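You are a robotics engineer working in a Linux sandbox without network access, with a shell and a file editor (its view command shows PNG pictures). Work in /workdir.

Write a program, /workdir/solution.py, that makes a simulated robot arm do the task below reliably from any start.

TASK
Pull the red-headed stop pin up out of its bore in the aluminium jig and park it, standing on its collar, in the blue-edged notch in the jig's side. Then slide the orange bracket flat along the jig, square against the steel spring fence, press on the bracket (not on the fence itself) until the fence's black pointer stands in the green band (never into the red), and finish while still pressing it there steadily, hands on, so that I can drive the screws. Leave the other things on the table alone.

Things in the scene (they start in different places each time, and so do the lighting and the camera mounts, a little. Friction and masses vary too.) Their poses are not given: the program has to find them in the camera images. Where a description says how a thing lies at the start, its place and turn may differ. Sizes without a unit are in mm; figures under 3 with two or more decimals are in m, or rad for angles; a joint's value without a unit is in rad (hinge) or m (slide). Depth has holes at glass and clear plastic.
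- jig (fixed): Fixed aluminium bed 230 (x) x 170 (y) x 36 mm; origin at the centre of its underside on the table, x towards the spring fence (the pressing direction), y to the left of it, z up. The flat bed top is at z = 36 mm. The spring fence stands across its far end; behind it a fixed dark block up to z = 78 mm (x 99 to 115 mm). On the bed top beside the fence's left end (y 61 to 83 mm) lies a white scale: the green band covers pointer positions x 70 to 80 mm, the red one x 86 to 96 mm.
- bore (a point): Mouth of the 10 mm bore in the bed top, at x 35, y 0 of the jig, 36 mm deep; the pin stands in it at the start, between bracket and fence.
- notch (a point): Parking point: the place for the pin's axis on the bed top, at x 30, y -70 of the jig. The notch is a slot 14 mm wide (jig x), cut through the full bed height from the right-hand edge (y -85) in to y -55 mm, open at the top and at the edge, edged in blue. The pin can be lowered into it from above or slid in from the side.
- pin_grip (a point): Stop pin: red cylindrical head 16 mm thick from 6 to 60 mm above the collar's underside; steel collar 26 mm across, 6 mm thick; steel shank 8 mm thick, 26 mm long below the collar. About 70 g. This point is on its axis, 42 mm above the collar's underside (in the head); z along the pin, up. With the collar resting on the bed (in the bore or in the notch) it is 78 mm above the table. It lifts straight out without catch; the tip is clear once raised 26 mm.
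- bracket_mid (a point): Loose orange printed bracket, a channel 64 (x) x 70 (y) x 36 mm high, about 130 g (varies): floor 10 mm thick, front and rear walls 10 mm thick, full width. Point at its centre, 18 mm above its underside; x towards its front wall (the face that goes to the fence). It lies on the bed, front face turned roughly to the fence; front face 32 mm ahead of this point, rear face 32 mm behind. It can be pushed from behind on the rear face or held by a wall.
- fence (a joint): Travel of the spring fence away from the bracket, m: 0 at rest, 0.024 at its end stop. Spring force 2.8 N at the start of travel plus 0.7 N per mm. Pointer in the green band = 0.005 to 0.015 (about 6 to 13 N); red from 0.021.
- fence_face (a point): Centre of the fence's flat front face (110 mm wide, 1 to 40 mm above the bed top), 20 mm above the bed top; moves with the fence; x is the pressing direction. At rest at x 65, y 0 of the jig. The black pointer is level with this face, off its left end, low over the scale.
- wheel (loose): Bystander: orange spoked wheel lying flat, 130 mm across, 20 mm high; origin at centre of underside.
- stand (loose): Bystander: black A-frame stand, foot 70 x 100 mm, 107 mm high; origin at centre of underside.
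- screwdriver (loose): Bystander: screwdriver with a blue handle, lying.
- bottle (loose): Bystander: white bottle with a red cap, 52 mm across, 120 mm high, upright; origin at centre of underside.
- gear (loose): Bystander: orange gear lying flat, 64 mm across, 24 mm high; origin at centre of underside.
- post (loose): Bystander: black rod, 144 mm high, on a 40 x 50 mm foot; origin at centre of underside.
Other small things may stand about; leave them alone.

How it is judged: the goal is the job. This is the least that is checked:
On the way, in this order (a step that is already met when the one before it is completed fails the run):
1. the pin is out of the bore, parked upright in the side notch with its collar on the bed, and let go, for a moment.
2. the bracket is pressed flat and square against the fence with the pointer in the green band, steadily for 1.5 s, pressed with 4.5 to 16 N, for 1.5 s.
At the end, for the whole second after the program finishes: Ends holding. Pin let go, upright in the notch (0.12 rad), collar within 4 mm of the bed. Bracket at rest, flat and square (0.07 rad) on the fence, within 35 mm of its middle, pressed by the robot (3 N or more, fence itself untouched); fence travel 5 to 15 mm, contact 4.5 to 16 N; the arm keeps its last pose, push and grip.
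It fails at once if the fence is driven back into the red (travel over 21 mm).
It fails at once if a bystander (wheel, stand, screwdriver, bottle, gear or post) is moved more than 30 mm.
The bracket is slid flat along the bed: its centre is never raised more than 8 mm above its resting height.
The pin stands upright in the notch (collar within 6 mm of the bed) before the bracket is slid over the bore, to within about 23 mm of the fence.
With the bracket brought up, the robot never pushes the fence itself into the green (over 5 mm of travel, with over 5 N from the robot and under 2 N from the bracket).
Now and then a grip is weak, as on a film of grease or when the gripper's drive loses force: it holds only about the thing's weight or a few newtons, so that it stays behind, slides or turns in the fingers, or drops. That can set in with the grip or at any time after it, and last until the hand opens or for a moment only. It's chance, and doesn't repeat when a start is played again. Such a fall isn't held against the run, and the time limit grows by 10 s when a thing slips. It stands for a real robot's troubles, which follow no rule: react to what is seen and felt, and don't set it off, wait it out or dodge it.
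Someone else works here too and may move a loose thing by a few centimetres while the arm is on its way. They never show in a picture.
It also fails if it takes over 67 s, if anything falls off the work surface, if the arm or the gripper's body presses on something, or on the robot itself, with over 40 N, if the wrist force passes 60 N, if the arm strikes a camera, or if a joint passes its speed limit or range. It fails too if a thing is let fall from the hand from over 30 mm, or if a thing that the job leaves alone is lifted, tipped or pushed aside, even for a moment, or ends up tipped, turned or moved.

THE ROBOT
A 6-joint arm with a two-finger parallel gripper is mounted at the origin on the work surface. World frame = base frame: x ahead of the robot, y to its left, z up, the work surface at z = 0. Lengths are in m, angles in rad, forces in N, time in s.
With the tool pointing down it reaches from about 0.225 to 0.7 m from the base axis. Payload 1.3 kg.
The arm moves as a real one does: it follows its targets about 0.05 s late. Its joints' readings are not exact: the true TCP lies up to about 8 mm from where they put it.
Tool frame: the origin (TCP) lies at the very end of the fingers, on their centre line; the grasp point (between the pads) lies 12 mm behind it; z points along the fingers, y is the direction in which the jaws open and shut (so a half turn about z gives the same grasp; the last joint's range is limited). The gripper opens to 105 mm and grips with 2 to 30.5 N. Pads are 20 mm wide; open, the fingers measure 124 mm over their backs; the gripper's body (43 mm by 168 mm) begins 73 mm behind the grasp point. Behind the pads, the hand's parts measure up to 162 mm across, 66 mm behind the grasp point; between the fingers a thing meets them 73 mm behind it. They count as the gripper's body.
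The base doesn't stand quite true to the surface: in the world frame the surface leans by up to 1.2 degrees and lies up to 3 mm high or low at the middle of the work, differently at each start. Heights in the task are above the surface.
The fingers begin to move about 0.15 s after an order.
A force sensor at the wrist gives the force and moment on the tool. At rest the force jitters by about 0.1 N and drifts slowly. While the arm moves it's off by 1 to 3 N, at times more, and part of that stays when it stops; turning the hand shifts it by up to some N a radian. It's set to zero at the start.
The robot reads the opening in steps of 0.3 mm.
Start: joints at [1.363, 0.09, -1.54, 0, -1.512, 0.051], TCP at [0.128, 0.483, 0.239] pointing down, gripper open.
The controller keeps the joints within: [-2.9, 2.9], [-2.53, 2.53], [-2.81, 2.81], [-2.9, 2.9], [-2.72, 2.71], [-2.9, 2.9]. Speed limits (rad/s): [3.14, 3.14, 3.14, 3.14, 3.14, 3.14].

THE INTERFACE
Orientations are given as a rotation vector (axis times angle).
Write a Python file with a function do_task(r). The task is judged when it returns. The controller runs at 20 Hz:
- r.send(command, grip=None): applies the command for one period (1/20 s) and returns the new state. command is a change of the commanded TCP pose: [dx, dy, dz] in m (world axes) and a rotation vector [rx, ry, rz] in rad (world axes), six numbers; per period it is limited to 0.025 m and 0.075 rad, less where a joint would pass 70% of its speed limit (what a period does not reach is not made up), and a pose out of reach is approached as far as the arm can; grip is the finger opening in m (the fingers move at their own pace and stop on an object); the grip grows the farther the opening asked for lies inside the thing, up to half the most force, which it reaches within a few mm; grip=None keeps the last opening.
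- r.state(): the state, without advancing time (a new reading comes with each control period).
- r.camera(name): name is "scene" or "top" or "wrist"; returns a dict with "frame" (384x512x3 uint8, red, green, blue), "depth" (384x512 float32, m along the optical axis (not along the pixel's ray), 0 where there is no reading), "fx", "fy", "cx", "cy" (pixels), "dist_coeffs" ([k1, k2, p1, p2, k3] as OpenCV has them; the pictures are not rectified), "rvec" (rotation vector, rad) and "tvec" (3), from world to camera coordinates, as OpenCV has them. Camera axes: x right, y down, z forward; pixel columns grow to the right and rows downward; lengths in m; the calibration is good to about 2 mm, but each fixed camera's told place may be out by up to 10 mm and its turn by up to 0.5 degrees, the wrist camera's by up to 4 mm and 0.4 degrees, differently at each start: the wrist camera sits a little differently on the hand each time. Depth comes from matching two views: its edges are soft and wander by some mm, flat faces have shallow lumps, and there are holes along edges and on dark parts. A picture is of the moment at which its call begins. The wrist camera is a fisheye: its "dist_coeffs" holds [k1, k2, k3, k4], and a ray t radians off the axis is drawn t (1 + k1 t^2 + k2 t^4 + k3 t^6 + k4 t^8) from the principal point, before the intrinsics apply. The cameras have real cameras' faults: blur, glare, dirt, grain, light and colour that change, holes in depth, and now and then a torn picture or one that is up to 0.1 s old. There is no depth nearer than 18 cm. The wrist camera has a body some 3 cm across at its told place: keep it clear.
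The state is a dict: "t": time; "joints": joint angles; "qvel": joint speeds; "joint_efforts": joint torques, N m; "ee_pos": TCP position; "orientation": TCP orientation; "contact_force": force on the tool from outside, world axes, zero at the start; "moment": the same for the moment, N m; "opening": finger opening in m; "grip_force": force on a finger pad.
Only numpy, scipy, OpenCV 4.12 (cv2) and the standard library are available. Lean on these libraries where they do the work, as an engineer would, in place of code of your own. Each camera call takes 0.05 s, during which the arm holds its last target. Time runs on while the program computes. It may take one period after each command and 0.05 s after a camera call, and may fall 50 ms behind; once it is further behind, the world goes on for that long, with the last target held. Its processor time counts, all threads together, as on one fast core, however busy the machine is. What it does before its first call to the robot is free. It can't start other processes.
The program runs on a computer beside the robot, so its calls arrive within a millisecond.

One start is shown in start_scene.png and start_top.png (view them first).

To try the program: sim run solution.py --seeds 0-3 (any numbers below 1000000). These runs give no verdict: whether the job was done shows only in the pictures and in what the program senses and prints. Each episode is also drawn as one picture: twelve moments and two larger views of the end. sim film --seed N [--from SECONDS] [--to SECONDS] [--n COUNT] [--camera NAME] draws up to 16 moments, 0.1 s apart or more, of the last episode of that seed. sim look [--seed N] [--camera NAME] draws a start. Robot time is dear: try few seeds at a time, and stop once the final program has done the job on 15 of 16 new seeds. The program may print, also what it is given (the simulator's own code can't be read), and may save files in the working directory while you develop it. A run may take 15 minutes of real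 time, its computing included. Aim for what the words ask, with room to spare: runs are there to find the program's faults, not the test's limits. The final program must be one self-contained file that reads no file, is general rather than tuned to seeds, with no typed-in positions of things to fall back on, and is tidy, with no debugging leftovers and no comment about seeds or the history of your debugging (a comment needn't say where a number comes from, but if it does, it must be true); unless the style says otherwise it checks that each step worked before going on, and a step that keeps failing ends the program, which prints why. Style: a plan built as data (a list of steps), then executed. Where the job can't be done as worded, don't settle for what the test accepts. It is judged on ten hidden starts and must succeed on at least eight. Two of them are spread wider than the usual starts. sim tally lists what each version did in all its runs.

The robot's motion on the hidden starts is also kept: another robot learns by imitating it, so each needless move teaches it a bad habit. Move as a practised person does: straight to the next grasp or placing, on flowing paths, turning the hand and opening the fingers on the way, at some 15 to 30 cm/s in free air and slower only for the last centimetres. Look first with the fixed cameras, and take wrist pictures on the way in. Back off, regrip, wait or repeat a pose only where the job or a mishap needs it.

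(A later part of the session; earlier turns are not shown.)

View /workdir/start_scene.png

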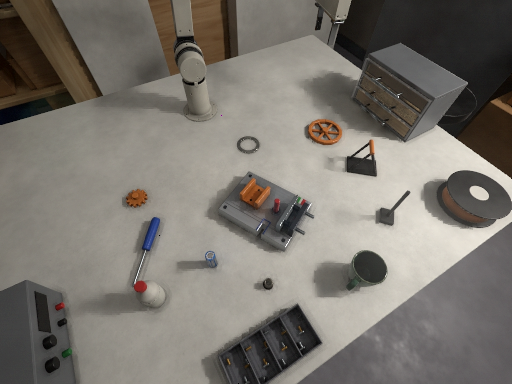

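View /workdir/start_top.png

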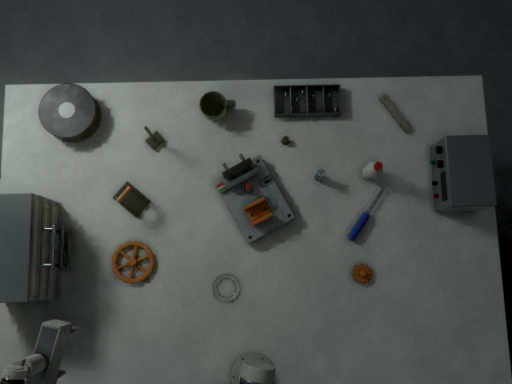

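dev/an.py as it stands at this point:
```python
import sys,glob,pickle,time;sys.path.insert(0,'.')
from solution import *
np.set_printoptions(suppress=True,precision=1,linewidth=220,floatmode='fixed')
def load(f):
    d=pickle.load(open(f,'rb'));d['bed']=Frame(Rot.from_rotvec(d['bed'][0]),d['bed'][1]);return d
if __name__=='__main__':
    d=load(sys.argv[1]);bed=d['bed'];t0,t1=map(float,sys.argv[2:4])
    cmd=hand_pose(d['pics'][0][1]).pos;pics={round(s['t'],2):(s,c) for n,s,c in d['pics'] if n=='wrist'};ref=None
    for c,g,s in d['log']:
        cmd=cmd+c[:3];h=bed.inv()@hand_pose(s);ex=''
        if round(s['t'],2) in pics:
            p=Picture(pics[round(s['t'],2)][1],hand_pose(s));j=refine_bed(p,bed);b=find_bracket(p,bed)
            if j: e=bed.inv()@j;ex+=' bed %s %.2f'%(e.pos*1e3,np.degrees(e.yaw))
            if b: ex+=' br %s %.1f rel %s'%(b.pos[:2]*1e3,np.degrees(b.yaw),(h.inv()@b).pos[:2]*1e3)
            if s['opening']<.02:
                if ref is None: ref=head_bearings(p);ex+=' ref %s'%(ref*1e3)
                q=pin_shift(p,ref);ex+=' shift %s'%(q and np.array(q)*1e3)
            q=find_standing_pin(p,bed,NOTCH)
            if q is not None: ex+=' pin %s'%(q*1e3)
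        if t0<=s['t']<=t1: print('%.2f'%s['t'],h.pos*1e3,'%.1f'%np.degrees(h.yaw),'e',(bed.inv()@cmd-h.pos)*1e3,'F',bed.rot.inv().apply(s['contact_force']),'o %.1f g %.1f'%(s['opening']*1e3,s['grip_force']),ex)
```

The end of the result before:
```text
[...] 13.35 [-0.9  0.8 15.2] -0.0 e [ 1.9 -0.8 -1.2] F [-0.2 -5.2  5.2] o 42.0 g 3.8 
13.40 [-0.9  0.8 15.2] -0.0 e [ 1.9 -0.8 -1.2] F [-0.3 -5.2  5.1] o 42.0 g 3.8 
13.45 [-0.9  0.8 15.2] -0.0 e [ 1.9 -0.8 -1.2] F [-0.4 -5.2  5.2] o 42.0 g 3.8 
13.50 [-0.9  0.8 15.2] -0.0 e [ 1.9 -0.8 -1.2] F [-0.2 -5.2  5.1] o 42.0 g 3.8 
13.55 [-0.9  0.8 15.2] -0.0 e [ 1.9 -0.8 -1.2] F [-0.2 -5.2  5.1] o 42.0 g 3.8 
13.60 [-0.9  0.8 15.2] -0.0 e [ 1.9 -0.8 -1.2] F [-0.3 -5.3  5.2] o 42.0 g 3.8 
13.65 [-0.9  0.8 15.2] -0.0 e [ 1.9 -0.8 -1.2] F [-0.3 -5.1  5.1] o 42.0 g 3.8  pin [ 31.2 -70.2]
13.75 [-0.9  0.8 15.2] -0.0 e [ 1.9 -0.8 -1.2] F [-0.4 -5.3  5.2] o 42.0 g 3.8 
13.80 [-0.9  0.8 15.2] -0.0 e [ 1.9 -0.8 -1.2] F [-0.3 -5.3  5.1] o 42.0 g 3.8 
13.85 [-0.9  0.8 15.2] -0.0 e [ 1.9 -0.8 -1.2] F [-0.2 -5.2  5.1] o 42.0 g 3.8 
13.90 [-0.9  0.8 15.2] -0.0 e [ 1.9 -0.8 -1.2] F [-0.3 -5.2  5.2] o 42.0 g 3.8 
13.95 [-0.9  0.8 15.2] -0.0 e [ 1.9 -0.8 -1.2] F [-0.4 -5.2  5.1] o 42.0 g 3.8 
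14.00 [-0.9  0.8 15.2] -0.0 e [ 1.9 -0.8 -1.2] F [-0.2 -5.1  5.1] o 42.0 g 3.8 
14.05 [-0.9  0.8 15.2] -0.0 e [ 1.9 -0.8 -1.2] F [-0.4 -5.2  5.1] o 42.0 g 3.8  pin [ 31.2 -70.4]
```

```bash
cd /workdir; cat > dev/v10.py <<'E'
from an import *
rows=[]
for f in sorted(glob.glob('data/r_*.pkl'))[-3:]:
    d=load(f);bed=d['bed'];row=[];W=[(s,c) for n,s,c in d['pics'] if n=='wrist']
    held=[w for w in W if w[0]['opening']<.02]
    row.append(cv2.resize(held[3][1]['frame'][180:330,160:280,::-1],(360,450),interpolation=cv2.INTER_CUBIC))
    for s,c in (W[-19],W[-11],W[-1]):
        p=Picture(c,hand_pose(s));X,Y=np.meshgrid(np.arange(.115,-.11,-.0005)[:450],np.arange(.1,-.1,-.0005),indexing='ij')
        im=p.colours(bed,X,Y,.036)[...,::-1];im=np.clip(im*130/np.median(im),0,255).astype(np.uint8).copy()
        m=is_orange(*p.chroma(bed,X,Y,.036)).astype(np.uint8);cv2.drawContours(im,cv2.findContours(m,cv2.RETR_LIST,cv2.CHAIN_APPROX_NONE)[0],-1,(0,255,0),1)
        row.append(im)
    rows.append(np.hstack(row))
cv2.imwrite('pics/w.png',np.vstack(rows))
E
python dev/v10.py; for f in data/r_1799217666376.pkl data/r_1799217666548.pkl; do python dev/an.py $f 3.5 13 | grep -E 'shift|br|pin \[|g 1'|cut -c1-190|awk 'NR<16||/shift|br|pin \[/'; done
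```

View /workdir/pics/w.png

```text
4.05 [35.2  0.1 30.6] 0.0 e [-0.2 -0.0 -0.6] F [-2.6 -0.8 -0.8] o 15.8 g 14.9 
4.10 [35.2  0.1 30.6] 0.0 e [-0.2 -0.2 -0.6] F [-2.7 -0.9 -1.1] o 15.8 g 14.9 
4.15 [35.2  0.0 30.6] 0.0 e [-0.2 -0.3 -0.6] F [-2.6 -1.2 -1.0] o 15.8 g 14.9 
4.20 [35.2  0.0 30.6] 0.0 e [-0.2 -0.5 -0.6] F [-2.7 -1.1 -1.0] o 15.8 g 14.9 
4.25 [35.2  0.0 30.6] 0.1 e [-0.2 -0.7 -0.6] F [-2.7 -1.1 -1.1] o 15.8 g 14.9 
4.30 [35.2  0.0 30.6] 0.1 e [-0.2 -0.9 -0.6] F [-2.7 -1.0 -1.0] o 15.8 g 14.9 
4.35 [35.2  0.1 30.6] 0.1 e [-0.2 -1.1 -0.6] F [-2.8 -1.0 -0.9] o 15.8 g 14.9 
4.40 [35.2  0.1 30.6] 0.1 e [-0.2 -1.3 -0.6] F [-2.8 -1.2 -0.8] o 15.8 g 14.9 
4.45 [35.2  0.0 30.6] 0.1 e [-0.2 -1.5 -0.6] F [-2.9 -1.0 -0.9] o 15.8 g 14.9 
4.50 [35.1 -0.1 30.6] 0.1 e [-0.1 -1.6 -0.6] F [-2.6 -0.7 -1.0] o 15.8 g 14.9  ref [312.0 608.0] shift [0.0 0.0]
4.60 [35.1 -0.2 30.7] 0.1 e [-0.1 -1.5 -0.4] F [-2.6 -0.5 -1.4] o 15.8 g 14.9 
4.65 [35.1 -0.2 30.9] 0.1 e [-0.1 -1.4  0.4] F [-2.7 -0.7 -1.2] o 15.8 g 14.9 
4.70 [34.9 -0.2 31.6] 0.1 e [ 0.1 -1.4  2.3] F [-2.7 -0.6 -1.6] o 15.8 g 14.9 
4.75 [34.5 -0.2 33.2] 0.0 e [ 0.5 -1.5  7.1] F [-1.8 -0.5 -1.3] o 15.8 g 14.9  shift [ -5.5 -11.1]
4.85 [34.6 -0.2 38.8] 0.0 e [ 0.4 -1.5  9.1] F [-1.8 -0.4 -1.7] o 15.8 g 14.9 
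4.95 [34.5 -0.2 50.6] 0.0 e [ 0.5 -1.9  9.0] F [-3.3  0.3 -1.5] o 15.8 g 14.8  bed [ 0.1 -0.1 -0.0] -0.02 shift [-10.4 -15.9]
5.15 [35.5 -7.3 67.6] 0.2 e [-1.6 -9.4 -2.6] F [-2.8  2.0 -0.4] o 15.8 g 14.8  bed [ 0.2 -0.0 -0.0] -0.05 shift [-10.6 -16.6]
5.35 [ 33.6 -36.3  70.0] 0.1 e [ -1.9 -11.6  -5.0] F [-3.4  0.6 -0.7] o 15.8 g 14.8  shift [-10.6 -16.6] pin [ 15.5 -32.9]
5.55 [ 31.1 -65.2  67.1] -0.1 e [-1.0 -4.2 -5.0] F [-2.2 -0.0  0.1] o 15.8 g 14.8  shift [-11.2 -16.2]
5.75 [ 31.8 -72.2  58.1] -0.0 e [-1.8  0.6 -8.2] F [-1.9  1.5 -0.3] o 15.8 g 14.8  shift [-11.4 -15.3]
5.95 [ 31.0 -72.0  44.6] -0.1 e [-1.0  0.4 -6.6] F [-3.2  1.3 -0.9] o 15.8 g 14.8  shift [-10.9 -15.6] pin [ 23.2 -65.4]
6.15 [ 30.2 -71.8  35.0] -0.1 e [-0.2  0.1 -2.6] F [-2.7  1.0 -0.9] o 15.8 g 14.8  shift [-12.2 -15.6] pin [ 27.4 -67.3]
6.35 [ 30.3 -71.9  31.5] -0.1 e [-0.3  0.3 -2.4] F [-3.2  1.0 -1.1] o 15.8 g 14.8  shift [-11.4 -15.3] pin [ 29.4 -68.1]
7.50 [ 20.6 -66.5  91.3] 0.1 e [-11.1   4.7  -2.0] F [-1.5 -0.1  1.3] o 42.0 g 0.0  bed [0.5 0.3 0.2] -0.18 br [-42.5 -11.0] 0.2 rel [-63.8  55.8] pin [ 30.9 -69.3]
7.70 [-13.6 -50.5  91.9] 0.1 e [-19.0   8.5  -2.9] F [-1.5 -0.6  0.4] o 42.0 g 0.0  br [-41.9 -13.5] 0.0 rel [-28.8  37.3] pin [ 29.7 -69.2]
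7.90 [-61.1 -28.5  91.4] 0.2 e [-13.4   5.5  -5.4] F [-2.9  1.0  0.7] o 42.0 g 0.0  bed [ 1.0 -0.2  0.4] 0.42 br [-42.6 -11.0] 1.1 rel [18.1 17.6] pin [ 31.0 -70.0]
8.10 [-86.4 -16.5  80.4] 0.4 e [ -7.1   2.7 -13.9] F [-3.3  1.3  1.5] o 42.0 g 0.0  bed [ 0.9 -0.2  0.4] 0.45 br [-43.1 -10.9] 0.7 rel [42.6  5.5] pin [ 29.8 -69.5]
8.30 [-94.0 -12.6  56.9] 0.7 e [ -2.7   0.7 -13.7] F [-3.1  1.6  1.1] o 42.0 g 0.0  br [-43.0 -11.2] 0.1 rel [50.4  0.9] pin [ 30.5 -69.8]
8.50 [-94.6 -12.1  34.9] 0.6 e [ -2.3   0.5 -11.7] F [-2.5  0.7  0.2] o 42.0 g 0.0  br [-43.0 -11.4] 0.1 rel [51.3  0.2] pin [ 30.5 -69.9]
8.70 [-96.6 -11.2  16.5] 0.3 e [-0.4 -0.3 -2.5] F [-2.8  0.8 -0.8] o 42.0 g 0.0  br [-43.0 -10.9] 0.3 rel [53.6 -0.0] pin [ 30.3 -70.3]
9.05 [-94.3 -10.3  13.6] 0.2 e [ 5.3 -1.0  0.4] F [-2.9  0.6 -0.5] o 42.0 g 0.0  br [-43.0 -10.9] 0.2 rel [51.4 -0.8] pin [ 30.8 -70.4]
9.25 [-81.2 -10.4  14.6] 0.2 e [ 4.2 -0.5 -0.6] F [-2.7  0.5 -0.2] o 42.0 g 0.1  br [-41.1 -11.0] -0.2 rel [40.1 -0.8] pin [ 31.1 -70.1]
9.45 [-68.9  -9.3  14.9] 0.2 e [ 3.7  0.2 -0.9] F [-3.3  0.9 -0.3] o 42.0 g 0.1  br [-29.1 -10.2] -0.2 rel [39.8 -1.1] pin [ 31.0 -70.0]
9.65 [-57.1  -6.6  15.1] 0.2 e [ 3.5  0.4 -1.1] F [-3.2  0.2 -0.1] o 42.0 g 0.1  br [-17.2  -8.0] 0.0 rel [39.8 -1.5] pin [ 30.7 -69.9]
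9.85 [-45.4  -3.7  15.3] 0.1 e [ 3.4  0.4 -1.3] F [-3.5  0.5 -0.0] o 42.0 g 0.1  br [-4.7 -5.0] 0.4 rel [40.6 -1.4] pin [ 30.9 -69.8]
10.05 [-34.0  -1.0  15.3] 0.0 e [ 2.7  0.0 -1.3] F [-2.2  0.6  0.5] o 42.0 g 0.1  br [ 6.4 -2.0] 0.1 rel [40.3 -1.1] pin [ 31.1 -69.5]
10.25 [-25.5   0.3  15.2] 0.0 e [ 1.7 -0.4 -1.2] F [-3.0  0.7 -0.0] o 42.0 g 0.1  br [15.1 -1.1] 0.3 rel [40.5 -1.3] pin [ 31.0 -69.6]
10.45 [-19.9   0.5  15.2] -0.0 e [ 1.0 -0.5 -1.2] F [-2.8  0.9  0.5] o 42.0 g 0.1  br [20.5 -1.0] -0.0 rel [40.4 -1.5] pin [ 31.0 -69.6]
10.65 [-15.9   0.5  15.2] -0.0 e [ 1.0 -0.5 -1.2] F [-2.9  0.8 -0.4] o 42.0 g 0.1  br [24.5 -1.0] -0.0 rel [40.3 -1.5] pin [ 31.0 -69.5]
10.85 [-11.8   0.5  15.2] -0.0 e [ 0.9 -0.5 -1.2] F [-2.9  1.3 -0.0] o 42.0 g 0.1  br [28.5 -1.0] -0.2 rel [40.3 -1.5] pin [ 31.0 -69.6]
11.05 [-7.8  0.5 15.3] -0.0 e [ 0.9 -0.5 -1.3] F [-3.0  1.0 -0.1] o 42.0 g 0.1  br [32.3 -1.0] -0.3 rel [40.1 -1.5] pin [ 31.1 -69.5]
11.25 [-4.9  0.5 15.3] -0.0 e [ 2.0 -0.5 -1.3] F [-8.3  1.4  2.8] o 42.0 g 2.8  br [34.5 -1.0] -0.2 rel [39.4 -1.5] pin [ 31.1 -69.4]
11.45 [-1.7  0.5 15.2] -0.0 e [ 2.3 -0.5 -1.2] F [-10.5   1.5   4.0] o 42.0 g 3.9  br [38.2 -1.0] -0.1 rel [39.9 -1.5] pin [ 31.1 -69.3]
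11.95 [-0.4  0.4 15.2] -0.0 e [ 1.4 -0.4 -1.2] F [-11.0   1.8   4.4] o 42.0 g 4.2  br [39.3 -1.0] -0.1 rel [39.8 -1.5] pin [ 31.2 -69.4]
12.35 [-0.4  0.4 15.2] -0.0 e [ 1.4 -0.4 -1.2] F [-10.8   1.7   4.5] o 42.0 g 4.2  br [39.3 -1.0] -0.2 rel [39.7 -1.4] pin [ 31.1 -69.4]
12.75 [-0.4  0.4 15.2] -0.0 e [ 1.4 -0.4 -1.2] F [-10.9   1.8   4.4] o 42.0 g 4.2  br [39.3 -1.0] -0.1 rel [39.8 -1.5] pin [ 31.2 -69.4]
4.35 [34.7  0.4 30.6] -0.0 e [ 0.3 -0.4 -0.6] F [-1.3 -1.3 -0.3] o 15.5 g 15.2 
4.40 [34.7  0.4 30.6] -0.0 e [ 0.3 -0.5 -0.6] F [-1.2 -1.3 -0.1] o 15.5 g 15.2 
4.45 [34.7  0.5 30.6] -0.0 e [ 0.3 -0.5 -0.6] F [-1.1 -1.3  0.1] o 15.5 g 15.2 
4.50 [34.7  0.5 30.6] -0.0 e [ 0.3 -0.5 -0.6] F [-1.2 -1.1  0.1] o 15.5 g 15.2 
4.55 [34.6  0.5 30.6] -0.0 e [ 0.4 -0.5 -0.6] F [-1.1 -1.3  0.1] o 15.5 g 15.2 
4.60 [34.6  0.6 30.6] 0.0 e [ 0.4 -0.5 -0.6] F [-1.1 -1.3  0.2] o 15.5 g 15.2 
4.65 [34.6  0.6 30.6] 0.0 e [ 0.4 -0.5 -0.6] F [-1.0 -1.3  0.1] o 15.5 g 15.2 
4.70 [34.6  0.6 30.6] 0.0 e [ 0.4 -0.5 -0.6] F [-1.2 -1.4  0.3] o 15.5 g 15.2 
4.75 [34.6  0.6 30.6] 0.0 e [ 0.4 -0.5 -0.6] F [-1.2 -1.3  0.1] o 15.5 g 15.2 
4.80 [34.6  0.6 30.6] 0.0 e [ 0.4 -0.5 -0.6] F [-1.1 -1.2  0.2] o 15.5 g 15.2  ref [372.0 598.0] shift [0.0 0.0]
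4.90 [34.6  0.7 30.6] 0.0 e [ 0.4 -0.6 -0.4] F [-1.2 -1.2  0.1] o 15.5 g 15.2 
4.95 [34.6  0.7 30.6] 0.0 e [ 0.4 -0.6  0.7] F [-1.2 -1.2  0.1] o 15.5 g 15.2 
5.00 [34.0  0.4 30.6] 0.0 e [ 1.0 -0.3  3.3] F [-1.3 -1.1 -0.9] o 15.5 g 15.2 
5.05 [33.2 -0.1 31.6] 0.0 e [1.8 0.2 8.8] F [ 0.2 -0.3 -2.9] o 15.5 g 15.3  shift [0.3 1.3]
5.15 [33.5  0.2 39.7] 0.0 e [ 1.5 -0.1  8.1] F [-0.6 -1.6 -2.2] o 15.5 g 15.2 
5.25 [33.6  0.3 52.2] 0.0 e [ 1.4 -0.7  7.4] F [-0.7 -0.9 -1.1] o 15.5 g 15.2  bed [0.4 0.2 0.0] -0.08 shift [0.0 0.0]
5.45 [35.2 -3.8 68.1] 0.2 e [ -1.3 -11.1  -3.1] F [-1.1 -0.1 -0.3] o 15.5 g 15.2  bed [0.5 0.2 0.0] -0.12 shift [ 0.4 -0.3]
5.65 [ 32.5 -33.8  67.1] 0.1 e [ -0.8 -12.4  -2.1] F [-1.8 -0.4 -1.3] o 15.5 g 15.2  bed [ 1.0 -0.0  0.1] -0.14 shift [ 27.2 -21.2]
5.85 [ 30.9 -62.2  66.5] 0.0 e [-0.8 -5.4 -4.3] F [-1.6 -2.4 -0.1] o 15.5 g 15.2  shift [ 12.9 -12.8] pin [ 17.3 -59.5]
6.05 [ 30.9 -69.0  58.7] -0.0 e [-0.9 -0.9 -8.9] F [-2.3 -1.6  0.5] o 15.5 g 15.2  shift [ 12.9 -13.4]
6.25 [ 30.9 -69.1  45.7] -0.0 e [-0.9 -0.8 -7.7] F [-1.1 -2.0 -0.3] o 15.5 g 15.2  shift [ 4.4 -6.3] pin [ 25.9 -68.3]
6.45 [ 30.1 -69.6  35.3] -0.0 e [-0.1 -0.3 -2.9] F [-1.6 -1.5 -0.4] o 15.5 g 15.2  shift [ 5.5 -7.0]
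6.65 [ 30.3 -69.6  31.5] -0.1 e [-0.3 -0.3 -2.4] F [-1.7 -1.6 -1.0] o 15.5 g 15.2  shift [ 5.1 -6.0]
8.05 [-24.8 -35.7  91.2] -2.1 e [-17.7   9.2  -2.3] F [-0.4 -1.7  0.9] o 42.0 g 0.0  pin [ 30.0 -70.3]
8.25 [-70.6  -7.9  90.2] -3.4 e [-11.0   4.9  -4.8] F [-1.5 -0.9  0.5] o 42.0 g 0.0  br [-47.2   3.1] -7.5 rel [22.3 12.3] pin [ 30.0 -69.6]
8.45 [-93.9   7.7  77.5] -5.2 e [ -4.7   0.3 -12.4] F [-0.2 -1.6 -0.1] o 42.0 g 0.0  bed [0.8 0.3 0.3] 0.26 br [-48.0   2.3] -5.1 rel [45.7 -1.5] pin [ 29.8 -69.4]
8.65 [-99.9  11.0  54.8] -5.9 e [ -1.5  -2.6 -12.7] F [-1.3 -1.5  0.4] o 42.0 g 0.0  br [-47.6   2.2] -4.7 rel [52.4 -3.7] pin [ 30.1 -69.7]
8.85 [-100.9    9.7   32.2] -5.2 e [ -0.5  -2.5 -10.0] F [-2.0 -1.6  0.9] o 42.0 g 0.0  br [-46.6   1.8] -5.8 rel [54.6 -3.1] pin [ 30.1 -69.5]
9.05 [-101.9    8.4   15.9] -5.1 e [ 1.0 -1.3 -1.9] F [-1.6 -1.8 -0.3] o 42.0 g 0.0  br [-48.8   2.4] -4.4 rel [53.4 -1.3] pin [ 30.1 -69.9]
9.65 [-100.2    5.9   14.3] -4.5 e [ 5.7  0.1 -0.3] F [-1.3 -1.7  0.4] o 42.0 g 0.0  pin [ 30.9 -70.1]
9.85 [-86.8   5.8  16.3] -4.4 e [ 4.2 -0.7 -2.3] F [-1.8 -1.3  0.1] o 42.0 g 0.6  pin [ 30.9 -69.9]
10.05 [-74.7   4.7  15.6] -3.9 e [ 3.8 -0.8 -1.6] F [-2.2 -1.2  1.0] o 42.0 g 0.2  br [-36.7   1.9] -5.4 rel [38.1 -0.2] pin [ 30.8 -70.0]
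10.25 [-63.3   3.7  15.3] -3.0 e [ 3.8 -0.9 -1.3] F [-1.9 -2.3  0.2] o 42.0 g 0.2  br [-25.4   2.0] -5.7 rel [37.9  0.3] pin [ 31.0 -70.0]
10.45 [-52.0   2.7  15.2] -2.0 e [ 3.9 -0.9 -1.2] F [-2.3 -1.4 -0.2] o 42.0 g 0.1  br [-13.9   1.7] -2.0 rel [38.1  0.3] pin [ 30.9 -70.0]
10.65 [-40.6   1.7  15.2] -1.0 e [ 3.9 -0.9 -1.2] F [-1.7 -0.8 -0.6] o 42.0 g 0.1  br [-2.2  1.3] -1.0 rel [38.3  0.2] pin [ 31.0 -70.5]
10.85 [-30.3   0.9  15.2] -0.3 e [ 2.8 -0.8 -1.2] F [-1.9 -2.0 -0.0] o 42.0 g 0.1  br [8.1 0.2] 0.3 rel [38.3 -0.6] pin [ 30.3 -71.1]
11.05 [-23.3   0.7  15.2] -0.0 e [ 1.9 -0.6 -1.2] F [-1.9 -1.2  0.2] o 42.0 g 0.1  pin [ 29.9 -70.9]
11.25 [-18.6   0.7  15.2] 0.0 e [ 1.5 -0.7 -1.2] F [-2.4 -1.6 -0.1] o 42.0 g 0.1  pin [ 30.6 -70.6]
11.45 [-14.6   0.7  15.2] 0.0 e [ 1.5 -0.7 -1.2] F [-2.0 -1.7 -0.0] o 42.0 g 0.1  pin [ 30.4 -70.5]
11.65 [-10.6   0.7  15.3] 0.0 e [ 1.5 -0.7 -1.3] F [-1.8 -1.7 -0.4] o 42.0 g 0.1  pin [ 30.4 -70.6]
11.85 [-6.5  0.7 15.3] 0.0 e [ 1.5 -0.7 -1.3] F [-1.4 -1.5  0.1] o 42.0 g 0.1  pin [ 30.1 -70.5]
12.05 [-3.8  0.8 15.3] 0.0 e [ 2.7 -0.8 -1.3] F [-6.6 -2.4  3.4] o 42.0 g 2.7  pin [ 30.4 -70.2]
12.25 [-1.0  0.9 15.3] 0.1 e [ 2.0 -0.9 -1.3] F [-8.1 -2.5  4.3] o 42.0 g 3.5  pin [ 30.4 -70.3]
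12.65 [-0.8  0.9 15.2] 0.1 e [ 1.8 -0.9 -1.2] F [-8.3 -2.7  4.3] o 42.0 g 3.5  pin [ 30.4 -70.1]
```

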